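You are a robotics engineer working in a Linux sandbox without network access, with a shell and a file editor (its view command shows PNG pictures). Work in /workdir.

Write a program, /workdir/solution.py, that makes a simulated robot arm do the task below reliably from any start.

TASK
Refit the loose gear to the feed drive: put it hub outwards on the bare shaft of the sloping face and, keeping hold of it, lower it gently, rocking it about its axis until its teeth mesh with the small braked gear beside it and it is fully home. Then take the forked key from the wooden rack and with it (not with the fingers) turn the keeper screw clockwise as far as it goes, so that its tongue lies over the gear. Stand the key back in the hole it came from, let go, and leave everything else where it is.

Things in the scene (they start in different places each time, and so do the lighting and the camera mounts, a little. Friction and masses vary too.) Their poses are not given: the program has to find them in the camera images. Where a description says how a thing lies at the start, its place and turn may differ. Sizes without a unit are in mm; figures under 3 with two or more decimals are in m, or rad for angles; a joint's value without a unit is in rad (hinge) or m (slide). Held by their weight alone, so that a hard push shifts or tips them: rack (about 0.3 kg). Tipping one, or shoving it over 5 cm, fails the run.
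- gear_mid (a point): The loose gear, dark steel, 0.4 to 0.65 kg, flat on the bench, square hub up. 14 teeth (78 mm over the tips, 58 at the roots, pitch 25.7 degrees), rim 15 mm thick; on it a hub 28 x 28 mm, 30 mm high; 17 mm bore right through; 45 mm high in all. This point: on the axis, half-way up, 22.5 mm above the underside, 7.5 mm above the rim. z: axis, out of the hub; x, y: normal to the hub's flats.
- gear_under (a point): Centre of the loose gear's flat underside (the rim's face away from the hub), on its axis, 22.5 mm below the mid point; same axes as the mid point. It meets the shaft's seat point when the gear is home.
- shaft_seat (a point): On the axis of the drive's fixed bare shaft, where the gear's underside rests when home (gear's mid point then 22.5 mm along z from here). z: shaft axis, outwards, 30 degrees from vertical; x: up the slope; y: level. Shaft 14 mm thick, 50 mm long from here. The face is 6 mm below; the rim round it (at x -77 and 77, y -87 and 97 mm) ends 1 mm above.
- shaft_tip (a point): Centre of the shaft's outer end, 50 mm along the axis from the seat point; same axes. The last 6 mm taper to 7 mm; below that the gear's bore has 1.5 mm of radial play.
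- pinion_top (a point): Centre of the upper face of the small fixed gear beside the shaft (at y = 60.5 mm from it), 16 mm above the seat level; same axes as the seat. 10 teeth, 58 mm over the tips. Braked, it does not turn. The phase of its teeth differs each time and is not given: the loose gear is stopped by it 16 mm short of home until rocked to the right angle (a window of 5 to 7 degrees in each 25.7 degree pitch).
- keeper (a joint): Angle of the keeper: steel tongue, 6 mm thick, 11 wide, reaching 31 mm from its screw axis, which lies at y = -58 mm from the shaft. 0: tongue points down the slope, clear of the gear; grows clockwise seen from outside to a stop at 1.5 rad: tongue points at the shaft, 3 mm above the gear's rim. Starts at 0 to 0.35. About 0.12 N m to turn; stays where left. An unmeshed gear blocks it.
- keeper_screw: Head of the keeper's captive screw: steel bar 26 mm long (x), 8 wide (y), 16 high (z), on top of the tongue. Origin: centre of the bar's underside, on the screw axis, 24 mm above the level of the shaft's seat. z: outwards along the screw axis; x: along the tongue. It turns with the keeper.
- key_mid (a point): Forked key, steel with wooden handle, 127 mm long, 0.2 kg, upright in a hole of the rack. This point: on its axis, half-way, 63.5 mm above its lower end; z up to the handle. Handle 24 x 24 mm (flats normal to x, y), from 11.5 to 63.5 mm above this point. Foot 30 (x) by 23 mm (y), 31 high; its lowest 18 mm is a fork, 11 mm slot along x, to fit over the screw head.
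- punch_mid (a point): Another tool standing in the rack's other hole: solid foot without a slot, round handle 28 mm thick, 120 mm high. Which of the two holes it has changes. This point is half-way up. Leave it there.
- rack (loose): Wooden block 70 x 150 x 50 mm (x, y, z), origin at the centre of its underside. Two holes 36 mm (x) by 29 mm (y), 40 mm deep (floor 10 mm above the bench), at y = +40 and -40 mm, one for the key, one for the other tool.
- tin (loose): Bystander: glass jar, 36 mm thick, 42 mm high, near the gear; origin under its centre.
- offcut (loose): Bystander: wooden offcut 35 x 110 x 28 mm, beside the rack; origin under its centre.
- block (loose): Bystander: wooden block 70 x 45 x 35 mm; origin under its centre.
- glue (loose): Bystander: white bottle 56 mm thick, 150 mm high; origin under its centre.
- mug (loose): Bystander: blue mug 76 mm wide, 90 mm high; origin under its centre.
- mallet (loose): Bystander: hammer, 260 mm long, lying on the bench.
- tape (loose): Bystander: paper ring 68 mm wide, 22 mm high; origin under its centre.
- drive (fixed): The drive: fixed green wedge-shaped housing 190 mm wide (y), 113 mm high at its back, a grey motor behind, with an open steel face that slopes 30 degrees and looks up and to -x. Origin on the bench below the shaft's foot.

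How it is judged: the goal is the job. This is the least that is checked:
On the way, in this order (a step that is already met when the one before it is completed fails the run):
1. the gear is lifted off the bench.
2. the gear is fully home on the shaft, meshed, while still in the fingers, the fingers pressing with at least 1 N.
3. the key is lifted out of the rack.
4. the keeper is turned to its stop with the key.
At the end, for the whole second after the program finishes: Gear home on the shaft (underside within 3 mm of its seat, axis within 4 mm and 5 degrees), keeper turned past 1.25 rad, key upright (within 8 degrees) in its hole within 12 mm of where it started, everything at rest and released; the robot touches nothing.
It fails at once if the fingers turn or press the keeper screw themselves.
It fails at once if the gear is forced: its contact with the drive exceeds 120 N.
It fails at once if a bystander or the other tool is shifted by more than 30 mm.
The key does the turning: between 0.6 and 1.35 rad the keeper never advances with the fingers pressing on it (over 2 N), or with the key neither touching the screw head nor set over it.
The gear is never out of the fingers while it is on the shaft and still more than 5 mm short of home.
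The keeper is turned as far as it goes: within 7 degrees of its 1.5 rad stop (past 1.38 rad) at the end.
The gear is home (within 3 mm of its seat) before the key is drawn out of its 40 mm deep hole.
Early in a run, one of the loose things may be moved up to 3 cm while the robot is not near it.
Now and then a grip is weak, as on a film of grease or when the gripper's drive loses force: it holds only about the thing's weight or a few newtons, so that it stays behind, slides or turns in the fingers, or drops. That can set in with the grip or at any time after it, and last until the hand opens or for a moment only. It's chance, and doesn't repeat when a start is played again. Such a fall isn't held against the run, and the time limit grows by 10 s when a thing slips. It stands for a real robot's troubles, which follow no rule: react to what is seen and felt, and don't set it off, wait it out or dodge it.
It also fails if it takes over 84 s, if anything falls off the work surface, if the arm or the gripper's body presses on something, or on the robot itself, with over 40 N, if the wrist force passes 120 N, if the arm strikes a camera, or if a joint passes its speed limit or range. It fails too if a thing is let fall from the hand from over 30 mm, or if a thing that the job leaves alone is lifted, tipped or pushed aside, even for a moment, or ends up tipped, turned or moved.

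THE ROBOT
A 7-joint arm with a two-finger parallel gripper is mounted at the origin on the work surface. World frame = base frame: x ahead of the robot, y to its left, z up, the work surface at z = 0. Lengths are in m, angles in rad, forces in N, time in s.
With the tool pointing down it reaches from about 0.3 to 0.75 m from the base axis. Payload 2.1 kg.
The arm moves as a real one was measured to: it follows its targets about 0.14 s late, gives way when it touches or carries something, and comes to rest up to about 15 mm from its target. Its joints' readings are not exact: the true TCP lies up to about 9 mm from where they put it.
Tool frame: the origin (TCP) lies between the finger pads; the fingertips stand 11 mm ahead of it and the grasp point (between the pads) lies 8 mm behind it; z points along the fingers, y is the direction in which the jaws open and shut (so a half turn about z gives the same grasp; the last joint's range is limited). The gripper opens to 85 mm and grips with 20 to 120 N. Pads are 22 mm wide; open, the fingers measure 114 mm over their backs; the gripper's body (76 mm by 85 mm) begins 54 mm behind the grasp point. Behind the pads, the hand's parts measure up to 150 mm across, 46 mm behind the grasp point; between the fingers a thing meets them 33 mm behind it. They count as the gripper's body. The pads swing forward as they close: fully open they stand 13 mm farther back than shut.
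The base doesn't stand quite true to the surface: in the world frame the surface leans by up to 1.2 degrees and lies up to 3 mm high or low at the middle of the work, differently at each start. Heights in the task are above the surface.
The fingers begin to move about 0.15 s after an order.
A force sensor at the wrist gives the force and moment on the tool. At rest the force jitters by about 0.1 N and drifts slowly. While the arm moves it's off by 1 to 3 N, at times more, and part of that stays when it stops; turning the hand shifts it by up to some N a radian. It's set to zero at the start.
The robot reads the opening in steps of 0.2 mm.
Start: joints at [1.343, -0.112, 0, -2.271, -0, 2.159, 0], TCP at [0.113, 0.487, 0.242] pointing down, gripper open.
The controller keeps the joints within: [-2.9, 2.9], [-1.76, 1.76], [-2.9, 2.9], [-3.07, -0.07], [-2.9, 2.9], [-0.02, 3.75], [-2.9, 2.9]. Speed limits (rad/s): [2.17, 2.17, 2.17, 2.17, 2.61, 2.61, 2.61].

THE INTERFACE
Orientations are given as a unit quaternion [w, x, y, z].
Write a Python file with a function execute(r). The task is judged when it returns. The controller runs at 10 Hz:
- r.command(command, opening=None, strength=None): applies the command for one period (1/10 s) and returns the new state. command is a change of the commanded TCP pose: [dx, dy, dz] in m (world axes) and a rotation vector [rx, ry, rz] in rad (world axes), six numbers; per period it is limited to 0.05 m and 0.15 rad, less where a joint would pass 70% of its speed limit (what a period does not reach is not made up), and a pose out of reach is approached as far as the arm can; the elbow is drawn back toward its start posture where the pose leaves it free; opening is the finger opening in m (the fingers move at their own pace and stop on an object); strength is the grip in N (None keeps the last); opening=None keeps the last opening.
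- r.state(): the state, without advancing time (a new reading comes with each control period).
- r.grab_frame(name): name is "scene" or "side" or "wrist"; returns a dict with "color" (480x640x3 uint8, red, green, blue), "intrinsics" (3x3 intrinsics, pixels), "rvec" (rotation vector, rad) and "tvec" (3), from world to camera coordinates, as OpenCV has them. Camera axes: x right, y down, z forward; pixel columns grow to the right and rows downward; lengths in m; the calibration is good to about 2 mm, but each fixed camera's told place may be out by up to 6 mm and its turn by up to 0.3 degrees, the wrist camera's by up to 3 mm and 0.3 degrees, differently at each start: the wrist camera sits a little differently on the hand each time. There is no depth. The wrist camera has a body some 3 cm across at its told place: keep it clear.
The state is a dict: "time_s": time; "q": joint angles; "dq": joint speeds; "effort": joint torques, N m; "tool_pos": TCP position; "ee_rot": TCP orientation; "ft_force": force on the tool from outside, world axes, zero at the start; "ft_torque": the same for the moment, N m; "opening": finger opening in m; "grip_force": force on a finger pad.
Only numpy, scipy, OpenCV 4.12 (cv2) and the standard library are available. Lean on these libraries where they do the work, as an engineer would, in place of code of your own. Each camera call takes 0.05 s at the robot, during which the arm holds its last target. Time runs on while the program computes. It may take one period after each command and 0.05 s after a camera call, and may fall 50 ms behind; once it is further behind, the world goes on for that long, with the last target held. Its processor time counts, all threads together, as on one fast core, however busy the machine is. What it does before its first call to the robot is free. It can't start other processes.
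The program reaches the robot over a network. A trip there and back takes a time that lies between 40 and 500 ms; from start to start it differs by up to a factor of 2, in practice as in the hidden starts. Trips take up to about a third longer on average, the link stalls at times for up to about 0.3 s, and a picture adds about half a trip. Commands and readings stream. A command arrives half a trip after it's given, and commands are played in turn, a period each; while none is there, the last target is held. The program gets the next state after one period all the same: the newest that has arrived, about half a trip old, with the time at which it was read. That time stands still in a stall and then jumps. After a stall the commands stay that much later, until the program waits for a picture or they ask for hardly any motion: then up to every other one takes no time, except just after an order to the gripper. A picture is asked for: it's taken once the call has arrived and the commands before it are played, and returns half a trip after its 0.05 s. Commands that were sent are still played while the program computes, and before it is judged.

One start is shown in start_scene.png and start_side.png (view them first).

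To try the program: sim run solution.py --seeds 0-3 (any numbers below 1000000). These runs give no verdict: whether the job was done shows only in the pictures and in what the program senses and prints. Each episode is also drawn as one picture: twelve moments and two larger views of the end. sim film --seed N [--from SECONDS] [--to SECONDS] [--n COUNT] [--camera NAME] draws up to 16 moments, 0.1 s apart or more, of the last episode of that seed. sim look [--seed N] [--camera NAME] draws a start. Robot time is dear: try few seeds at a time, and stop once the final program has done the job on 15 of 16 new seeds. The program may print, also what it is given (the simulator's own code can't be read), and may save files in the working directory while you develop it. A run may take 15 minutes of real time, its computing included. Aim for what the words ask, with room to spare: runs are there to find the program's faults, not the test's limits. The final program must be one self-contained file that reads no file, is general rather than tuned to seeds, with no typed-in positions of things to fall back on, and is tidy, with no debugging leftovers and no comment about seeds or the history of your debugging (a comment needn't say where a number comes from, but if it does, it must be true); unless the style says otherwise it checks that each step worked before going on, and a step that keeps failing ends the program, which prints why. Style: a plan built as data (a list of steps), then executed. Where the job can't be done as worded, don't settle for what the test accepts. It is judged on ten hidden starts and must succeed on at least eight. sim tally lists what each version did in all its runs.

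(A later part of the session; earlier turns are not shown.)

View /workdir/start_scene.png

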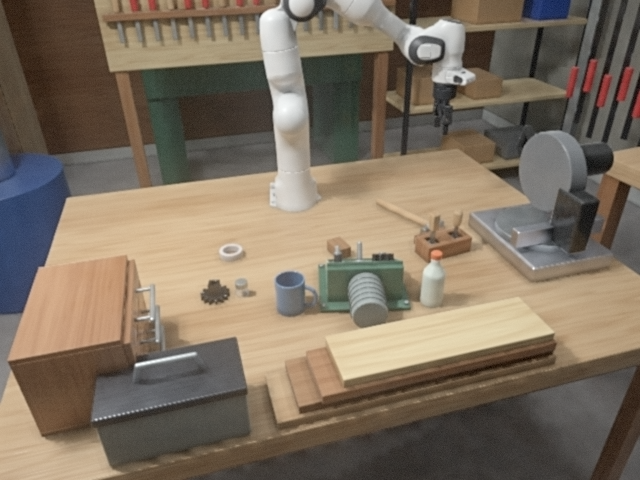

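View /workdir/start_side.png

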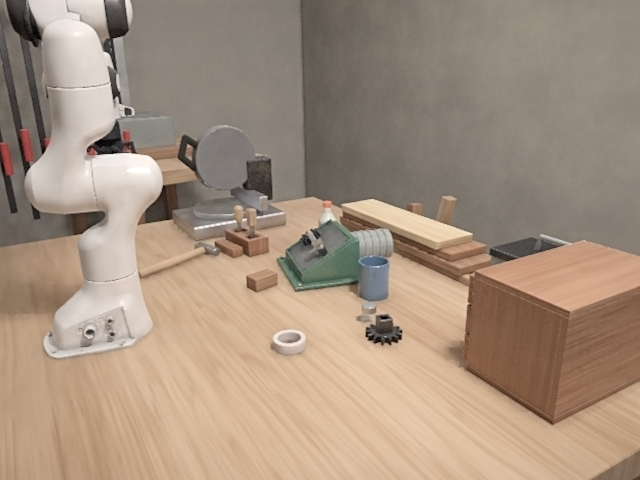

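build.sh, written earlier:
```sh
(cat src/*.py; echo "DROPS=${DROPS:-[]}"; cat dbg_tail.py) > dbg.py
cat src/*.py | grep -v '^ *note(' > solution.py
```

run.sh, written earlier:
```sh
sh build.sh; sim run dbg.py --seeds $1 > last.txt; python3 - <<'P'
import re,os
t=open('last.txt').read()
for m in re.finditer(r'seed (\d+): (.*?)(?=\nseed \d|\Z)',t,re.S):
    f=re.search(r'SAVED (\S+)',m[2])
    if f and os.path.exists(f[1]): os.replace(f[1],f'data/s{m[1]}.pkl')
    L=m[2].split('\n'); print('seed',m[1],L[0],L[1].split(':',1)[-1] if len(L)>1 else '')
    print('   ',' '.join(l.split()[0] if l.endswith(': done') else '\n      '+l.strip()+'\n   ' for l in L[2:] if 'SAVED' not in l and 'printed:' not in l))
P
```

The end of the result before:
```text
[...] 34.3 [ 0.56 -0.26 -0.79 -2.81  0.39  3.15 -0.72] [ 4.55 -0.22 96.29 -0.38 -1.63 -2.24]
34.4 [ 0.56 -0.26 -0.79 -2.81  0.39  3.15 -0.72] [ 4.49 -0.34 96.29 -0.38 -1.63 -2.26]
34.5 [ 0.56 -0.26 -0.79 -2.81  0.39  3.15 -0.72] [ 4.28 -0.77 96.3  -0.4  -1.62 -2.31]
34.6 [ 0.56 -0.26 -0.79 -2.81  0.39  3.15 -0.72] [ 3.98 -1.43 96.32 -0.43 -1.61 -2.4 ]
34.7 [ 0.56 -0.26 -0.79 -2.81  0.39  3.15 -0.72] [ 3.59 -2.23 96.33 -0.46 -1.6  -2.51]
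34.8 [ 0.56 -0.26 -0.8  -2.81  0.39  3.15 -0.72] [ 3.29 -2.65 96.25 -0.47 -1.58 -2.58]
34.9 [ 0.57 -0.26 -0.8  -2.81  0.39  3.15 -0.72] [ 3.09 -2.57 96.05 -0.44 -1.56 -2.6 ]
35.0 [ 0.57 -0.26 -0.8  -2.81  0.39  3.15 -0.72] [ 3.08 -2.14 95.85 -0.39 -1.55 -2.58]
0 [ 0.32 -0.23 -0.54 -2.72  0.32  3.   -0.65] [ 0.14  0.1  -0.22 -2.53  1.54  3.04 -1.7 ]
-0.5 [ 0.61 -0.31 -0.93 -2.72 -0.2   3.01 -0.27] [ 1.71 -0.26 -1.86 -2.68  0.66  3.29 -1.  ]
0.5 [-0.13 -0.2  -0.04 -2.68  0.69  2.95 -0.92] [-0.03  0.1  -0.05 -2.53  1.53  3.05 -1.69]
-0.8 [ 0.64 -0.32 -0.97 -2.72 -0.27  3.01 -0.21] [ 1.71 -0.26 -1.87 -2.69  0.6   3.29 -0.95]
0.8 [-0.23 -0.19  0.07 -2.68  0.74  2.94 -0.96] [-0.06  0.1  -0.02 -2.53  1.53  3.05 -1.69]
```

```bash
cd /workdir && ls -la . src data | head -100 && cat build.sh run.sh && wc -l src/* && cat src/a_base.py src/b_vision.py
```

```bash
cd /workdir && cat src/c_parts.py
```

```bash
cd /workdir && cat src/d_arm.py
```

```bash
cd /workdir && head -c 29000 src/e_job.py
```

```bash
cd /workdir && tail -c +29001 src/e_job.py; cat dbg_tail.py; cat scan.py rep.py
```

```text
.:
total 19780
drwxr-xr-x  7 agent agent    4096 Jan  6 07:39 .
drwxr-xr-x 23 root  root     4096 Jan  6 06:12 ..
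-rw-r--r--  1 agent agent     810 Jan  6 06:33 arm.pkl
-rw-r--r--  1 agent agent    2564 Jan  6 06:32 armmodel.py
-rw-r--r--  1 agent agent     116 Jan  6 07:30 build.sh
-rw-r--r--  1 agent agent    3455 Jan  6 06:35 ctl.py
-rw-r--r--  1 agent agent    2379 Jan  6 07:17 ctl2.py
drwxr-xr-x  2 agent agent    4096 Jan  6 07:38 data
-rw-r--r--  1 agent agent   68948 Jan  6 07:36 dbg.py
-rw-r--r--  1 agent agent    1190 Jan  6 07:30 dbg_tail.py
-rw-r--r--  1 agent agent    1391 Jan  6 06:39 dev.py
-rw-r--r--  1 agent agent    1521 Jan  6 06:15 ex1.py
-rw-r--r--  1 agent agent    1845 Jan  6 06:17 ex2.py
-rw-r--r--  1 agent agent    2919 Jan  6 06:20 ex3.py
-rw-r--r--  1 agent agent    2621 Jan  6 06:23 ex4.py
-rw-r--r--  1 agent agent    1617 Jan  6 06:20 exlib.py
-rw-r--r--  1 agent agent    2758 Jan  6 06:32 fitarm.py
-rw-r--r--  1 agent agent    1065 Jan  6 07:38 last.txt
-rw-r--r--  1 agent agent 6066911 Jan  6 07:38 m.png
-rw-r--r--  1 agent agent 1459038 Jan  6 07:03 m11.png
-rw-r--r--  1 agent agent 3006502 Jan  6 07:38 m2.png
-rw-r--r--  1 agent agent 6115016 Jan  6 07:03 m3.png
-rw-r--r--  1 agent agent 2534384 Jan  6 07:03 m8.png
drwxr-xr-x  2 agent agent    4096 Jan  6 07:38 pics
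-rw-r--r--  1 agent agent    1731 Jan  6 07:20 rep.py
-rw-r--r--  1 agent agent     553 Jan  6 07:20 run.sh
-rw-r--r--  1 agent agent    1290 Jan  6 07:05 scan.py
-rw-r--r--  1 agent agent   66589 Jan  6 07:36 solution.py
drwxr-xr-x  2 agent agent    4096 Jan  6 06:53 src
-rw-r--r--  1 agent agent  424334 Jan  1  1970 start_scene.png
-rw-r--r--  1 agent agent  379438 Jan  1  1970 start_side.png
drwxr-xr-x  2 agent agent    4096 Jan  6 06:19 sv
-rw-r--r--  1 agent agent    1115 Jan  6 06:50 t.py
-rw-r--r--  1 agent agent    1586 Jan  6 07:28 t2.py
-rw-r--r--  1 agent agent    1367 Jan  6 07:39 t3.py
-rw-r--r--  1 agent agent     672 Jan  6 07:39 t4.py
drwxr-xr-x  2 agent agent    4096 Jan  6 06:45 wl

data:
total 182176
drwxr-xr-x 2 agent agent     4096 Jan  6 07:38 .
drwxr-xr-x 7 agent agent     4096 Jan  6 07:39 ..
-rw-r--r-- 1 agent agent 18794995 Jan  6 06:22 close1.pkl
-rw-r--r-- 1 agent agent   216442 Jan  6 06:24 dyn.pkl
-rw-r--r-- 1 agent agent  5582552 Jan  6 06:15 ex1_61275.pkl
-rw-r--r-- 1 agent agent 11340620 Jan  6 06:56 s1.pkl
-rw-r--r-- 1 agent agent 14184940 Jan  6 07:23 s11.pkl
-rw-r--r-- 1 agent agent 16086416 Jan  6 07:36 s20.pkl
-rw-r--r-- 1 agent agent 11392251 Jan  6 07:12 s21.pkl
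-rw-r--r-- 1 agent agent 19896227 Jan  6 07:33 s22.pkl
-rw-r--r-- 1 agent agent 11395974 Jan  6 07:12 s23.pkl
-rw-r--r-- 1 agent agent 12316053 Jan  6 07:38 s24.pkl
-rw-r--r-- 1 agent agent 14196637 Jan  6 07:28 s25.pkl
-rw-r--r-- 1 agent agent 12310308 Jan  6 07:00 s3.pkl
-rw-r--r-- 1 agent agent 11383491 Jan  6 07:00 s4.pkl
-rw-r--r-- 1 agent agent 11385325 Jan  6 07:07 s8.pkl
-rw-r--r-- 1 agent agent 13243926 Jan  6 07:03 s9.pkl
-rw-r--r-- 1 agent agent  2782748 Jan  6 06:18 sv_319822.pkl

src:
total 84
drwxr-xr-x 2 agent agent  4096 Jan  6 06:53 .
drwxr-xr-x 7 agent agent  4096 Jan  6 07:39 ..
-rw-r--r-- 1 agent agent  2074 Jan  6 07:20 a_base.py
-rw-r--r-- 1 agent agent 12787 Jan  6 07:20 b_vision.py
-rw-r--r-- 1 agent agent 16052 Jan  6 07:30 c_parts.py
-rw-r--r-- 1 agent agent  9856 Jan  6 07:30 d_arm.py
-rw-r--r-- 1 agent agent 26958 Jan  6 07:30 e_job.py
(cat src/*.py; echo "DROPS=${DROPS:-[]}"; cat dbg_tail.py) > dbg.py
cat src/*.py | grep -v '^ *note(' > solution.py
sh build.sh; sim run dbg.py --seeds $1 > last.txt; python3 - <<'P'
import re,os
t=open('last.txt').read()
for m in re.finditer(r'seed (\d+): (.*?)(?=\nseed \d|\Z)',t,re.S):
    f=re.search(r'SAVED (\S+)',m[2])
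    if f and os.path.exists(f[1]): os.replace(f[1],f'data/s{m[1]}.pkl')
    L=m[2].split('\n'); print('seed',m[1],L[0],L[1].split(':',1)[-1] if len(L)>1 else '')
    print('   ',' '.join(l.split()[0] if l.endswith(': done') and 'fallen' not in l else '\n      '+l.strip()+'\n   ' for l in L[2:] if 'SAVED' not in l and 'printed:' not in l))
P
   85 src/a_base.py
  257 src/b_vision.py
  355 src/c_parts.py
  219 src/d_arm.py
  572 src/e_job.py
 1488 total
"""Refit the feed drive's gear, lock it with the keeper and put the key back.

Everything is found with the wrist camera, by fitting edge models of the parts to its pictures.
Poses are 4x4 matrices in metres; the parts' models are written in millimetres.
"""
import copy
from collections import namedtuple

import cv2
import numpy as np
from scipy.spatial.transform import Rotation

cv2.setNumThreads(1)
MM = 1e-3
DEG = np.pi / 180
REACH = 0.76                                   # nothing is looked for farther from the base
inv = np.linalg.inv


class StepFailed(Exception):
    """A step did not work. `redo` names the step to go back to; by default it is the same one."""

    def __init__(self, why, redo=None):
        super().__init__(why)
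        self.redo = redo


# ---------------------------------------------------------------- geometry

def rot(vector):
    return cv2.Rodrigues(np.asarray(vector, float))[0]


def rotvec(matrix):
    return Rotation.from_matrix(matrix).as_rotvec()


def pose(position=(0, 0, 0), rotation=np.eye(3)):
    T = np.eye(4)
    T[:3, :3], T[:3, 3] = rotation, position
    return T


def shift(x=0.0, y=0.0, z=0.0):
    return pose((x, y, z))


def spin(angle):
    return pose(rotation=rot((0, 0, angle)))


def pitch(angle):
    return pose(rotation=rot((0, angle, 0)))


def apply(T, points):
    return np.asarray(points) @ T[:3, :3].T + T[:3, 3]


def gap(A, B):
    """The move from pose A to pose B: translation and rotation vector, in world axes."""
    return np.r_[B[:3, 3] - A[:3, 3], rotvec(B[:3, :3] @ A[:3, :3].T)]


def moved(T, step):
    return pose(T[:3, 3] + step[:3], rot(step[3:]) @ T[:3, :3])


def heading(T):
    return np.arctan2(T[1, 0], T[0, 0])


def lean(T):
    """Angle between the z axis of a pose and that of the frame it is given in."""
    return np.arccos(np.clip(T[2, 2], -1, 1))


def wrap(angle, period=2 * np.pi):
    return (angle + period / 2) % period - period / 2


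FLIP = pose(rotation=np.diag([1.0, -1.0, -1.0]))    # the hand, pointing down a frame's z axis
SLOPE = pitch(-30 * DEG)


# ---------------------------------------------------------------- edge models and their fitting

def rectangle(x0, x1, y0, y1):
    return np.array([(x0, y0), (x1, y0), (x1, y1), (x0, y1)], float)


def circle(radius, x=0.0, y=0.0, corners=20):
    angle = np.arange(corners) * 2 * np.pi / corners
    return np.c_[x + radius * np.cos(angle), y + radius * np.sin(angle)]


def at_height(outline, z):
    return np.c_[outline, np.full(len(outline), z)]


class Model:
    """Points along the edges of a part, and the convex solids that can hide them."""

    def __init__(self, spacing):
        self.spacing = spacing
        self.points, self.tangents, self.solids = np.zeros((0, 3)), np.zeros((0, 3)), []

    def line(self, a, b, margin=1.0):
        a, b = np.asarray(a, float), np.asarray(b, float)
        length = np.linalg.norm(b - a)
        count = max(1, round((length - 2 * margin) / self.spacing))
        along = margin + (np.arange(count) + 0.5) / count * (length - 2 * margin)
        tangent = (b - a) / length
        self.points = np.vstack([self.points, (a + along[:, None] * tangent) * MM])
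        self.tangents = np.vstack([self.tangents, np.tile(tangent, (count, 1))])

    def loop(self, outline, z, margin=1.0):
        corners = at_height(outline, z)
        for a, b in zip(corners, np.roll(corners, -1, 0)):
            self.line(a, b, margin)

    def solid(self, outline, z0, z1):
        """A prism over a convex, anticlockwise outline."""
        side = np.roll(outline, -1, 0) - outline
        normals = np.c_[side[:, 1], -side[:, 0]] / np.linalg.norm(side, axis=1)[:, None]
        offsets = np.r_[(normals * outline).sum(1), z1, -z0] * MM
        self.solids.append((np.vstack([at_height(normals, 0), (0, 0, 1), (0, 0, -1)]), offsets))

    def block(self, outline, z0, z1, margin=1.0):
        """A solid prism with all its edges."""
        self.solid(outline, z0, z1)
        self.loop(outline, z0, margin)
        self.loop(outline, z1, margin)
        for corner in outline:
            self.line((*corner, z0), (*corner, z1), margin)

    def seen_from(self, eye):
        seen = np.ones(len(self.points), bool)
        for normals, offsets in self.solids:
            outside = self.points @ normals.T - offsets + 0.15 * MM
            rate = (eye - self.points) @ normals.T + 1e-12
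            crossing = -outside / rate
            enters = np.where(rate < 0, crossing, 0).max(1).clip(0)
            seen &= enters >= np.where(rate > 0, crossing, 1).min(1)
        return seen


def sample(image, pixels):
    pixels = pixels.astype(np.float32)
    return cv2.remap(image, pixels, None, cv2.INTER_LINEAR, borderMode=cv2.BORDER_REPLICATE)


def edge_maps(features, blur, full):
    """How strong an edge is at each pixel (0 to 1, half at `full`), for eight edge directions."""
    smooth = cv2.GaussianBlur(features, (0, 0), blur)
    gx, gy = (cv2.Sobel(smooth, -1, *order, scale=1 / 8) for order in ((1, 0), (0, 1)))
    total = np.ones((1, features.shape[2]), np.float32)
    xx, xy, yy = (cv2.transform(product, total) for product in (gx * gx, gx * gy, gy * gy))
    energy = xx + yy + 1e-9
    strength = energy / (energy + full ** 2)
    maps = []
    for angle in np.arange(8) * np.pi / 8:
        c, s = float(np.cos(angle)), float(np.sin(angle))
        share = (c * c * xx + 2 * c * s * xy + s * s * yy) / energy
        share *= share
        maps.append(strength * (share * share - 0.27))      # 0.27: the mean over all directions
    return np.array(maps) / 0.73


def direction_bin(tangents):
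    return np.rint(np.arctan2(tangents[..., 0], -tangents[..., 1]) * 8 / np.pi).astype(int) % 8


def peaks(values, count, apart):
    """Row and column of the highest peaks of a map."""
    values, found = values.copy(), []
    for _ in range(count):
        i, j = cv2.minMaxLoc(values)[3]
        found.append((j, i))
        cv2.circle(values, (i, j), apart, -1e3, -1)
    return found


Fit = namedtuple("Fit", "pose score")


class View:
    """One picture, with the poses of the camera and of the hand that carried it."""

    def __init__(self, colour, intrinsics, camera, hand):
        self.K, self.camera, self.hand = np.asarray(intrinsics, float), camera, hand
        self.colour = colour.astype(np.float32)
        self.blocked, self.maps = np.zeros(colour.shape[:2], np.uint8), {}
        # Brightness, red against green and green against blue: ratios, so that light matters little.
        mix = np.float32([(0.3, 0.4, 0.3), (2, -2, 0), (0, 2, -2)])
        self.features = cv2.transform(cv2.log(cv2.GaussianBlur(self.colour, (0, 0), 0.7) + 20), mix)

    def relative_to(self, frame):
        """The same picture, with `frame` in place of the world."""
        view = copy.copy(self)
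        view.camera, view.hand = inv(frame) @ self.camera, inv(frame) @ self.hand
        return view

    def project(self, points):
        local = (points - self.camera[:3, 3]) @ self.camera[:3, :3] @ self.K.T
        return local[..., :2] / np.maximum(local[..., 2:], 1e-3)

    def on_level(self, pixels, z):
        """The points at height z that these pixels show."""
        pixels = np.atleast_2d(pixels)
        rays = np.c_[pixels, np.ones(len(pixels))] @ inv(self.K).T @ self.camera[:3, :3].T
        return self.camera[:3, 3] + rays * ((z - self.camera[2, 3]) / rays[:, 2:])

    def block_out(self, points):
        """Ignore what lies behind the convex hull of these points."""
        hull = cv2.convexHull(np.rint(self.project(points)).astype(np.int32))
        cv2.fillConvexPoly(self.blocked, hull, 1)

    def usable(self, pixels):
        height, width = self.blocked.shape
        u, v = np.rint(pixels[..., 0]).astype(int), np.rint(pixels[..., 1]).astype(int)
        inside = (u > 2) & (u < width - 3) & (v > 2) & (v < height - 3)
        return inside & (self.blocked[v.clip(0, height - 1), u.clip(0, width - 1)] == 0)

    def visible_edges(self, model, T):
        seen = model.seen_from(apply(inv(T), self.camera[:3, 3]))
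        return model.points[seen], model.tangents[seen]

    def silhouette(self, points, T):
        """The outline that the convex hull of these points (mm) shows at pose T, as a model."""
        hull = points[cv2.convexHull(np.float32(self.project(apply(T, points * MM))), returnPoints=False)[:, 0]]
        ring = np.vstack([hull, hull[:1]])
        along = np.r_[0, np.linalg.norm(np.diff(self.project(apply(T, ring * MM)), axis=0), axis=1).cumsum()]
        stations = np.linspace(0, along[-1], 80, endpoint=False)
        here, onward = (np.stack([np.interp(stations + step, along, axis) for axis in ring.T], 1) for step in (0, 0.1))
        model = Model(0)
        model.points, model.tangents = here * MM, (onward - here) / np.linalg.norm(onward - here, axis=1)[:, None]
        return model

    def scores(self, model, poses, blur):
        """How well the picture shows the model's edges at each of many poses with much the same aspect."""
        if blur not in self.maps:
            self.maps[blur] = edge_maps(self.features, blur, 0.035 / blur)
        points, tangents = self.visible_edges(model, poses[len(poses) // 2])
        stride = 1 + len(points) // 130 if len(poses) > 1 else 1
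        turns = poses[:, :3, :3].transpose(0, 2, 1)
        world = points[::stride] @ turns + poses[:, None, :3, 3]
        pixels = self.project(world)
        usable = self.usable(pixels)
        bins = direction_bin(self.project(world + MM * tangents[::stride] @ turns) - pixels)[usable]
        u, v = np.rint(pixels[usable]).astype(int).T
        values = np.zeros(usable.shape)
        values[usable] = self.maps[blur][bins, v, u]
        return values.sum(1) / (usable.sum(1) + 0.25 * (~usable).sum(1) + 1e-9)

    def search(self, model, poses, blur=1.6, keep=1):
        """The best few of these poses."""
        return poses[np.argsort(-self.scores(model, poses, blur))[:keep]]

    def level_grid(self, z, cell, near, radius):
        """A grid of points at height z, round a point or over the whole picture: x, y and their pixels."""
        if near is None:
            height, width = self.blocked.shape
            corners = self.on_level([(0, 0), (width, 0), (0, 0.8 * height), (width, 0.8 * height)], z)
            low, high = corners.min(0)[:2], corners.max(0)[:2]
        else:
            low, high = near[:2] - radius, near[:2] + radius
        x, y = np.meshgrid(*(np.arange(a, b, cell) for a, b in zip(low, high)))
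        return x, y, self.project(np.dstack([x, y, np.full_like(x, z)]))

    def search_level(self, model, z, headings, near=None, radius=None, keep=3, cell=2.5 * MM):
        """Likely poses for a pattern of edges that lies level at height z: near a point, or anywhere."""
        x, y, pixels = self.level_grid(z, cell, near, radius)
        pixels_per_cell = cell * self.K[0, 0] / (self.camera[2, 3] - z)
        features = cv2.GaussianBlur(self.features, (0, 0), 0.35 * pixels_per_cell)
        maps = edge_maps(sample(features, pixels), 0.7, 0.04) * (self.usable(pixels) & (np.hypot(x, y) < REACH))
        pad = int(np.linalg.norm(model.points[:, :2], axis=1).max() / cell) + 2
        maps = np.pad(maps, ((0, 0), (pad, pad), (pad, pad)))
        scores = np.zeros((len(headings), *x.shape), np.float32)
        for score, angle in zip(scores, headings):
            turn = rot((0, 0, angle)).T
            offsets = np.rint(model.points @ turn / cell).astype(int) + pad
            for (i, j, _), k in zip(offsets, direction_bin(model.tangents @ turn)):
                score += maps[k, j:j + x.shape[0], i:i + x.shape[1]]
        return [shift(x[j, i], y[j, i], z) @ spin(headings[scores[:, j, i].argmax()])
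                for j, i in peaks(scores.max(0), keep, 3)]

    def match_edges(self, points, tangents, reach):
        """For each model point: its pixel, its normal, the offset of the edge found along it, and a weight."""
        pixels = self.project(points)
        along = self.project(points + MM * tangents) - pixels
        along /= np.linalg.norm(along, axis=1)[:, None] + 1e-9
        normals = np.c_[-along[:, 1], along[:, 0]]
        offsets = np.arange(-reach - 1.5, reach + 1.6, 0.5)
        line = pixels[:, None] + offsets[:, None] * normals[:, None]
        profile = sum(sample(self.features, line + side * along[:, None]) for side in (-1.2, 0, 1.2)) / 3
        slope = np.linalg.norm(profile[:, 2:] - profile[:, :-2], axis=2)
        before, middle, after, offsets = slope[:, :-2], slope[:, 1:-1], slope[:, 2:], offsets[2:-2]
        strength = np.where((middle >= before) & (middle > after), middle ** 2 / (middle ** 2 + 0.04 ** 2), 0)
        pick = np.arange(len(points)), (strength * np.exp(-(offsets / reach) ** 2)).argmax(1)
        bend = np.minimum(before[pick] - 2 * middle[pick] + after[pick], -1e-6)
        found = offsets[pick[1]] + 0.25 * ((before[pick] - after[pick]) / bend).clip(-1, 1)
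        return pixels, normals, found, strength[pick] * self.usable(pixels)

    def fit(self, model, start, spread, reaches=(5, 4, 3, 2, 2), prior=None):
        """Refine a pose. `spread` (mm and degrees, in the part's axes) says how far it may be from `prior`."""
        prior = start if prior is None else prior
        stiffness = 1 / (np.asarray(spread) * np.repeat([MM, DEG], 3) + 1e-7) ** 2
        T = start
        local, tangents = self.visible_edges(model, T)
        if len(local) == 0:
            return Fit(T, 0.0)
        for reach in reaches:
            points = apply(T, local)
            pixels, normals, found, weight = self.match_edges(points, tangents @ T[:3, :3].T, reach)
            pull = np.stack([((self.project(points + 1e-4 * axis) - pixels) * normals).sum(1) / 1e-4
                             for axis in T[:3, :3].T], 1)
            J = np.c_[pull, np.cross(local, pull)]
            away, step = gap(np.eye(4), inv(prior) @ T), np.zeros(6)
            for _ in range(4):
                w = 0.5 * weight / (1 + ((found - J @ step) / (0.35 * reach)) ** 2)
                step = np.linalg.solve((J.T * w) @ J + np.diag(stiffness), (J.T * w) @ found - stiffness * away)
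            T = T @ moved(np.eye(4), step)
        return Fit(T, self.scores(model, T[None], 0.8)[0])


def best_of(fits):
    return max(fits, key=lambda fit: fit.score, default=Fit(np.eye(4), 0.0))


def around(T, x=(0,), y=(0,), z=(0,), turn=(0,)):
    """A grid of poses round T: offsets in mm along its axes and turns in degrees about its z axis."""
    offsets = np.stack(np.meshgrid(x, y, z), -1).reshape(-1, 3) * MM
    grid = np.array([T @ spin(angle * DEG) for angle in turn])[None].repeat(len(offsets), 0)
    grid[:, :, :3, 3] += (offsets @ T[:3, :3].T)[:, None]
    return grid.reshape(-1, 4, 4)


def span(limit, step):
    return np.arange(-limit, limit + step / 2, step)
```

```text
# ---------------------------------------------------------------- the parts
# Sizes are those of the task; the ones it does not give were measured in close-up pictures.

GEAR_PITCH, PINION_PITCH = 2 * np.pi / 14, 2 * np.pi / 10
SEAT_HEIGHT = 78 * MM
PINION = shift(y=60.5 * MM)
SCREW = shift(y=-58 * MM, z=24 * MM)
KEEPER_STOP = np.pi / 2                        # as seen: from straight down the slope to the shaft
HOLES = (shift(y=-40 * MM, z=10 * MM), shift(y=40 * MM, z=10 * MM))


def add_teeth(model, count, root, tip, root_width, tip_width, z0, z1):
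    tooth = np.array([(root, -root_width / 2), (tip, -tip_width / 2), (tip, tip_width / 2), (root, root_width / 2)])
    for k in range(count):
        outline = tooth @ rot((0, 0, 2 * np.pi * k / count))[:2, :2].T
        model.solid(outline, z0, z1)
        for z in (z0, z1):
            for a, b in zip(outline[:3], outline[1:]):
                model.line((*a, z), (*b, z), 0.7)
        for corner in outline[1:3]:
            model.line((*corner, z0), (*corner, z1), 2)


def gear_model():
    """Origin under the centre; a tooth points along x."""
    model = Model(3.5)
    add_teeth(model, 14, 29, 39, 7.0, 2.6, 0, 15)
    model.solid(circle(29), 0, 15)
    model.block(rectangle(-14, 14, -14, 14), 15, 45)
    model.loop(circle(8.5, corners=16), 45, 0)
    return model


def drive_model():
    model = Model(7)
    model.loop(rectangle(-74, 74, -84, 94), -6, 4)
    model.loop(rectangle(-74, 74, -84, 94), 1, 4)
    for x0, x1, y0, y1 in ((-80, -74, -90, 100), (74, 80, -90, 100), (-80, 80, -90, -84), (-80, 80, 94, 100)):
        model.solid(rectangle(x0, x1, y0, y1), -6, 1)
    for x, y in rectangle(-66.5, 66.5, -77, 86.5):
        model.loop(circle(4.3, x, y, 12), -4.3, 0)
    model.loop(circle(9, 0, 60.5, 24), 18.8, 0)
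    model.loop(circle(17.8, 0, 60.5, 30), 16, 0)
    model.loop(circle(12.9, corners=24), 0, 0)
    model.loop(circle(3.5, corners=12), 50, 0)
    model.solid(circle(7, corners=12), 0, 46)
    model.solid(circle(26, 0, 60.5, 12), 0, 16)
    model.solid(circle(11, 0, -58, 12), -6, 40)
    return model


def pinion_model():
    """The tops of the pinion's teeth, one of them along x."""
    model = Model(2.5)
    add_teeth(model, 10, 18.5, 29, 7.4, 2.2, 0, 16)
    tops = model.points[:, 2] > 15.9 * MM
    model.points, model.tangents, model.solids = model.points[tops], model.tangents[tops], []
    return model


def keeper_model():
    """Screw head and tongue, in the frame of the screw head."""
    model = Model(2.0)
    model.solid(rectangle(-13, 13, -4, 4), 0, 16)
    model.loop(rectangle(-13, 13, -4, 4), 16)
    for a, b in (((11, -5.5), (31, -5.5)), ((31, -5.5), (31, 5.5)), ((31, 5.5), (11, 5.5))):
        model.line((*a, 0), (*b, 0))
    return model


def rack_model(spacing=5, top_only=False):
    model = Model(spacing)
    body = rectangle(-35, 35, -75, 75)
    if top_only:
        model.loop(body, 50)
    else:
        model.block(body, 0, 50)
    for y in (-40, 40):
        model.loop(rectangle(-20.5, 20.5, y - 17, y + 17), 50)
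        if not top_only:
            model.solid(rectangle(-13, 13, y - 13, y + 13), 82, 135)
    return model


def key_model():
    """Origin at the centre of the fork's lower end."""
    model = Model(2.5)
    model.solid(rectangle(-15, 15, -11.5, 11.5), 18, 31)
    model.loop(rectangle(-15, 15, -11.5, 11.5), 31)
    for side in (-1, 1):
        model.solid(rectangle(-15, 15, *sorted((5.5 * side, 11.5 * side))), 0, 18)
        model.line((-15, 11.5 * side, 0), (15, 11.5 * side, 0))
        for x in (-15, 15):
            model.line((x, 11.5 * side, 0), (x, 11.5 * side, 31))
            model.line((x, 5.5 * side, 0), (x, 5.5 * side, 18))
            model.line((x, 5.5 * side, 0), (x, 11.5 * side, 0))
            model.line((x, 0, 18), (x, 5.5 * side, 18), 0.5)
    model.solid(circle(6, corners=8), 31, 75)
    model.block(rectangle(-11.3, 11.3, -11.3, 11.3), 75.7, 126, 3)
    return model


def lying_key_pattern():
    """The outline of a key that lies along x, seen from above, about its middle."""
    model = Model(5)
    model.loop(rectangle(-63.5, -32.5, -13, 13), 0)
    model.loop(rectangle(12.5, 63, -11.6, 11.6), 0)
    for y in (-6, 6):
        model.line((-32.5, y, 0), (12.5, y, 0))
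    return model


def square_handle():
    """Points (mm) whose convex hull is the key's handle, with its rounded edges."""
    ball = np.vstack([at_height(circle(3 * np.cos(up), corners=12), 3 * np.sin(up)) for up in span(90, 30) * DEG])
    core = np.vstack([at_height(rectangle(-8.6, 8.6, -8.6, 8.6), z) for z in (80, 124)])
    return (core[:, None] + ball).reshape(-1, 3)


def round_handle():
    """The same for the other tool's handle."""
    rings = ((8.6, 68.5), (14, 86), (14, 111), (10, 120))
    return np.vstack([at_height(circle(radius, corners=16), z) for radius, z in rings])


def ring_model(radius, z):
    model = Model(radius)
    model.loop(circle(radius, corners=24), z, 0)
    return model


def pads_model():
    """The finger pads of the wide open hand, in the tool frame."""
    model = Model(2)
    for side in (-1, 1):
        face, inner, outer = 42.5 * side, 44.2 * side, 49.8 * side
        model.line((-11, face, -5.3), (7.3, face, -5.3))
        model.line((9.3, face, -8.3), (9.3, face, -30))
        model.line((-11, face, -5.3), (-11, outer, -5.3))
        model.line((-11, inner, -5.3), (-11, inner, -39.8))
        model.line((-11, outer, -15), (-11, outer, -36))
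        model.line((-11, inner, -39.8), (-11, outer, -39.8))
    return model


GEAR, DRIVE, PINION_TEETH, KEEPER = gear_model(), drive_model(), pinion_model(), keeper_model()
RACK, RACK_PATTERN, KEY, LYING_KEY = rack_model(), rack_model(6, True), key_model(), lying_key_pattern()
SQUARE_HANDLE, ROUND_HANDLE = square_handle(), round_handle()
JAR_LID, PADS = ring_model(18, 0), pads_model()


# ---------------------------------------------------------------- finding the parts

def prism(outline, z0, z1):
    return np.vstack([at_height(outline, z0), at_height(outline, z1)]) * MM


def block_out_hand(view, opening):
    half = opening / 2 / MM
    tip = 9 - 13 * (half / 42.5) ** 2.3
    for side in (-1, 1):
        finger = prism(rectangle(-12, 12, side * half, side * (half + 15)), tip - 45, tip)
        links = np.vstack([at_height(rectangle(-19, 19, side * (half + 4), side * (half + 26)), tip - 42),
                           at_height(rectangle(-19, 19, side * 14, side * 70), -65)]) * MM
        view.block_out(apply(view.hand, finger))
        view.block_out(apply(view.hand, links))


def largest_blob(mask):
    """The pixels (column, row) of the largest patch of a mask."""
    mask = cv2.morphologyEx(mask.astype(np.uint8), cv2.MORPH_OPEN, np.ones((3, 3)))
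    count, labels, stats, _ = cv2.connectedComponentsWithStats(cv2.dilate(mask, np.ones((5, 5))))
    if count < 2:
        return np.zeros((0, 2))
    return np.argwhere((labels == 1 + stats[1:, cv2.CC_STAT_AREA].argmax()) & (mask > 0))[:, ::-1]


def camera_offset(view):
    """Where the open hand's pads appear, as against where they are."""
    start = view.search(PADS, around(view.hand, span(4.8, 0.8), span(4.8, 0.8), span(4, 1.3)))[0]
    fit = view.fit(PADS, start, (3, 3, 3, 0, 0, 0), (4, 3, 2, 2), prior=view.hand)
    return Fit(inv(view.hand) @ fit.pose, fit.score)


def spot_drive(view):
    """The seat's pose, from a picture of the whole bench."""
    green = largest_blob((view.features[..., 1] < -0.15) & (view.features[..., 2] > 0.05) & (view.blocked == 0))
    if len(green) < 300:
        return Fit(np.eye(4), 0.0)
    outline = view.on_level(green, 0.05)
    middle = (outline.min(0) + outline.max(0)) / 2
    grid = around(shift(*middle[:2], SEAT_HEIGHT), span(40, 5), span(35, 5), turn=span(45, 4.5)) @ SLOPE
    return best_of(view.fit(DRIVE, start, (10, 10, 8, 1, 1, 5)) for start in view.search(DRIVE, grid, keep=4))


def sight_drive(view, seat):
    starts = view.search(DRIVE, around(seat, span(9, 1.5), span(9, 1.5), span(9, 4.5)), keep=2)
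    return best_of(view.fit(DRIVE, start, (8, 8, 8, 0.7, 0.7, 1.5), (6, 4, 3, 2, 2), seat) for start in starts)


def meshing_turn(view, seat):
    """The turn about the shaft (modulo a pitch) at which the gear's teeth pass the pinion's."""
    start = view.search(PINION_TEETH, around(seat @ PINION, turn=span(18, 1.5)), 0.8)[0]
    pinion = view.fit(PINION_TEETH, start, (0.5, 0.5, 0.3, 0, 0, 5), (2, 2, 2)).pose
    return -wrap(heading(inv(seat) @ pinion) + np.pi / 2, PINION_PITCH) * 10 / 14


def sight_keeper(view, seat, low, high):
    """The pose of the screw head, looked for between two angles of the keeper."""
    turns = 180 - np.arange(low / DEG, high / DEG, 1.5)
    start = view.search(KEEPER, around(seat @ SCREW, span(1, 0.5), span(1, 0.5), turn=turns), 0.8)[0]
    return view.fit(KEEPER, start, (0.5, 0.5, 0.3, 0, 0, 3), (2, 2, 2))


def keeper_angle(seat, screw):
    return wrap(np.pi - heading(inv(seat) @ screw))


def fit_gear(view, start, spread):
    """Fit the gear by its teeth, then settle which of them lie over the hub's flats."""
    rough = view.fit(GEAR, start, spread, (6, 4, 3)).pose
    turned = [rough @ spin(k * GEAR_PITCH) for k in range(7)]
    turned.sort(key=lambda T: -view.scores(GEAR, T[None], 0.8)[0])
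    return best_of(view.fit(GEAR, T, spread, (3, 2, 2)) for T in turned[:3])


def spot_gear(view, near=None):
    """The gear, flat on the bench: a dark, colourless disc with the gear's edges."""
    level, cell = (0.0 if near is None else near[2]), 2 * MM
    x, y, pixels = view.level_grid(level + 15 * MM, cell, near, 0.12)
    flat, usable = sample(view.features, pixels), view.usable(pixels) & (np.hypot(x, y) < REACH)
    wood = np.median(view.features[:300:4, ::4].reshape(-1, 3), 0)
    grey = (1.3 - 1.6 * flat[..., 1:].sum(2) / wood[1:].sum()).clip(0, 1)
    steel = grey * (0.4 + wood[0] - flat[..., 0]).clip(0.4, 1.2) * usable
    radius = np.hypot(*np.meshgrid(*[np.arange(-27, 28) * cell] * 2)) / MM
    disc, ring = radius < 33, (radius > 44) & (radius < 54)
    response = cv2.filter2D(steel, -1, np.float32(disc / disc.sum() - ring / ring.sum()))
    fits = []
    for j, i in peaks(response, 3, 20):
        grid = around(shift(x[j, i], y[j, i], level), span(9, 1.5), span(9, 1.5), turn=span(10, 5))
        fits.append(view.fit(GEAR, view.search(GEAR, grid)[0], (5, 5, 6, 1, 1, 5), (4, 3, 2)))
    return fit_gear(view, best_of(fits).pose, (5, 5, 5, 0.7, 0.7, 5))


def gear_on_shaft(view, seat):
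    grid = around(seat, span(2, 1), span(2, 1), np.arange(0, 22, 4), span(12, 3))
    start = view.search(GEAR, grid)[0]
    return fit_gear(view, start, (1.5, 1.5, 10, 1, 1, 5))


def spot_rack(view, near=None):
    if near is None:
        starts = view.search_level(RACK_PATTERN, 0.05, np.arange(36) * 5 * DEG, keep=8, cell=2.5 * MM)
    else:
        starts = view.search_level(RACK_PATTERN, near[2, 3] + 0.05, heading(near) + span(18, 3) * DEG,
                                   near[:3, 3], 0.13, keep=4, cell=2 * MM)
    fits = []
    for start in starts:
        top = view.project(apply(start, at_height(rectangle(-25, 25, -65, 65), 0) * MM))
        if np.median(sample(view.features, top[None])[0, :, 1]) > 0.15:       # wood is reddish
            fits.append(view.fit(RACK, start @ shift(z=-0.05), (8, 8, 6, 0.8, 0.8, 5), (6, 5, 4, 3, 2, 2)))
    return best_of(fits)


def sight_key(view, rack):
    """The key in the rack, its hole, and by how much that reading beats the one with the tools swapped."""
    keys, squareness = [], []
    for hole in HOLES:
        place = rack @ hole
        grid = around(place, span(3.6, 0.6), span(3.6, 0.6))
        square, round_ = (view.silhouette(handle, place) for handle in (SQUARE_HANDLE, ROUND_HANDLE))
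        squareness.append(view.scores(square, grid, 0.8).max() - view.scores(round_, grid, 0.8).max())
        keys.append(view.fit(square, view.search(square, grid, 0.8)[0], (2, 2, 0.5, 0.3, 0.3, 1.5), (2, 2), place))
    which = int(np.argmax(squareness))
    return keys[which], which, abs(squareness[0] - squareness[1])


def fit_leaning(view, model, upright, leans, spread, **grid):
    """The best fit of a part that stands at about a pose, but may lean by any of these rotation vectors."""
    starts = [view.search(model, around(upright @ pose(rotation=rot(vector)), **grid))[0] for vector in leans]
    starts.sort(key=lambda T: -view.scores(model, T[None], 1.6)[0])
    return best_of(view.fit(model, start, spread, (6, 4, 3, 2, 2)) for start in starts[:4])


def leans_up_to(limit, step):
    return [(x * DEG, y * DEG, 0) for x in span(limit, step) for y in span(limit, step) if np.hypot(x, y) <= limit]


def gear_on_face(view, seat):
    """A gear that has fallen on the drive, hub outwards, and may lean on something there."""
    rough = view.search(GEAR, around(seat, span(48, 3), span(57, 3), (0,), span(10, 5)), 2.5)[0]
    fit = fit_leaning(view, GEAR, rough, leans_up_to(30, 10), (5, 5, 8, 8, 8, 5),
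                      x=span(8, 2), y=span(8, 2), z=(-6, 6), turn=span(10, 5))
    return fit_gear(view, fit.pose, (3, 3, 5, 4, 4, 5))


def standing_key(view, place):
    """A key that was left standing or leaning at a place: in its hole or on the screw."""
    return fit_leaning(view, KEY, place, leans_up_to(16, 4), (2, 2, 3, 3, 3, 4),
                       x=span(6, 2), y=span(2, 2), turn=span(7, 7))


def lying_key(view, plane, near, radius):
    """A key that lies on a plane, on any of its four sides."""
    flat = view.relative_to(plane)
    starts = flat.search_level(LYING_KEY, 0.02, np.arange(72) * 5 * DEG, apply(inv(plane), near), radius, 6, 2 * MM)
    fits = []
    for start in starts:
        for side, height in ((0, 13.5 * MM), (np.pi / 2, 11.7 * MM)):
            lying = plane @ start @ shift(-63.5 * MM, 0, height - 0.02) @ pitch(np.pi / 2) @ spin(side)
            foot = view.project(apply(lying, [[(0, 0, z * MM) for z in (21, 25, 29)]]))
            if np.abs(np.median(sample(view.features, foot)[0, :, 1])) < 0.2:         # steel is colourless
                fits.append(view.fit(KEY, lying, (4, 4, 5, 3, 3, 2), (7, 5, 4, 3, 2, 2)))
    return best_of(fits)


def sight_held(view, model, expected):
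    """The pose in the tool frame of a held part, which may have slid or swung between the pads."""
    held = view.hand @ expected
    starts = [held, view.search(model, around(held, span(2.4, 0.8), span(1.6, 0.8), turn=span(4.5, 1.5)))[0]]
    fit = best_of(view.fit(model, start, (1.2, 1, 0.8, 0.4, 0.6, 1.5), (3, 3, 2, 2), held) for start in starts)
    steady, pads = inv(view.hand) @ fit.pose, shift(z=-8 * MM)
    if fit.score > 0.4:
        return Fit(steady, fit.score)
    slides = around(view.hand, span(6, 1.5), z=np.arange(-15, 28, 3))
    grid = np.vstack([slides @ pads @ pitch(angle * DEG) @ inv(pads) @ steady for angle in span(33, 3)])
    slipped = best_of(view.fit(model, start, (3, 1, 3, 0.5, 3, 2)) for start in view.search(model, grid, keep=3))
    if slipped.score > 1.15 * fit.score + 0.03:
        fit = slipped
    return Fit(inv(view.hand) @ fit.pose, fit.score)


Obstacle = namedtuple("Obstacle", "centre radius height")


def spot_obstacles(view):
    """The tall bystanders: the mug by its blue, the bottle by its orange cap."""
    red, green = view.features[..., 1], view.features[..., 2]
    seen = view.blocked == 0
    found = []
    mug = largest_blob((red < -0.15) & (green < -0.2) & seen)
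    if len(mug) > 150:
        found.append(Obstacle(view.on_level(mug, 0.055).mean(0)[:2], 0.055, 0.09))
    orange = cv2.blur(red * (view.colour[..., 0] > 100) * seen, (9, 9))
    if orange.max() > 0.65:
        centre = view.on_level(cv2.minMaxLoc(orange)[3], 0.145)[0, :2]
        found += [Obstacle(centre, 0.03, 0.12), Obstacle(centre, 0.016, 0.15)]
    return found


def spot_jar(view, gear):
    lids = view.search_level(JAR_LID, gear[2, 3] + 0.042, [0.0], gear[:3, 3], 0.11, keep=4, cell=1.5 * MM)
    return [Obstacle(lid[:2, 3], 0.018, 0.042) for lid in lids if np.linalg.norm(gap(gear, lid)[:2]) > 0.052][:1]
```

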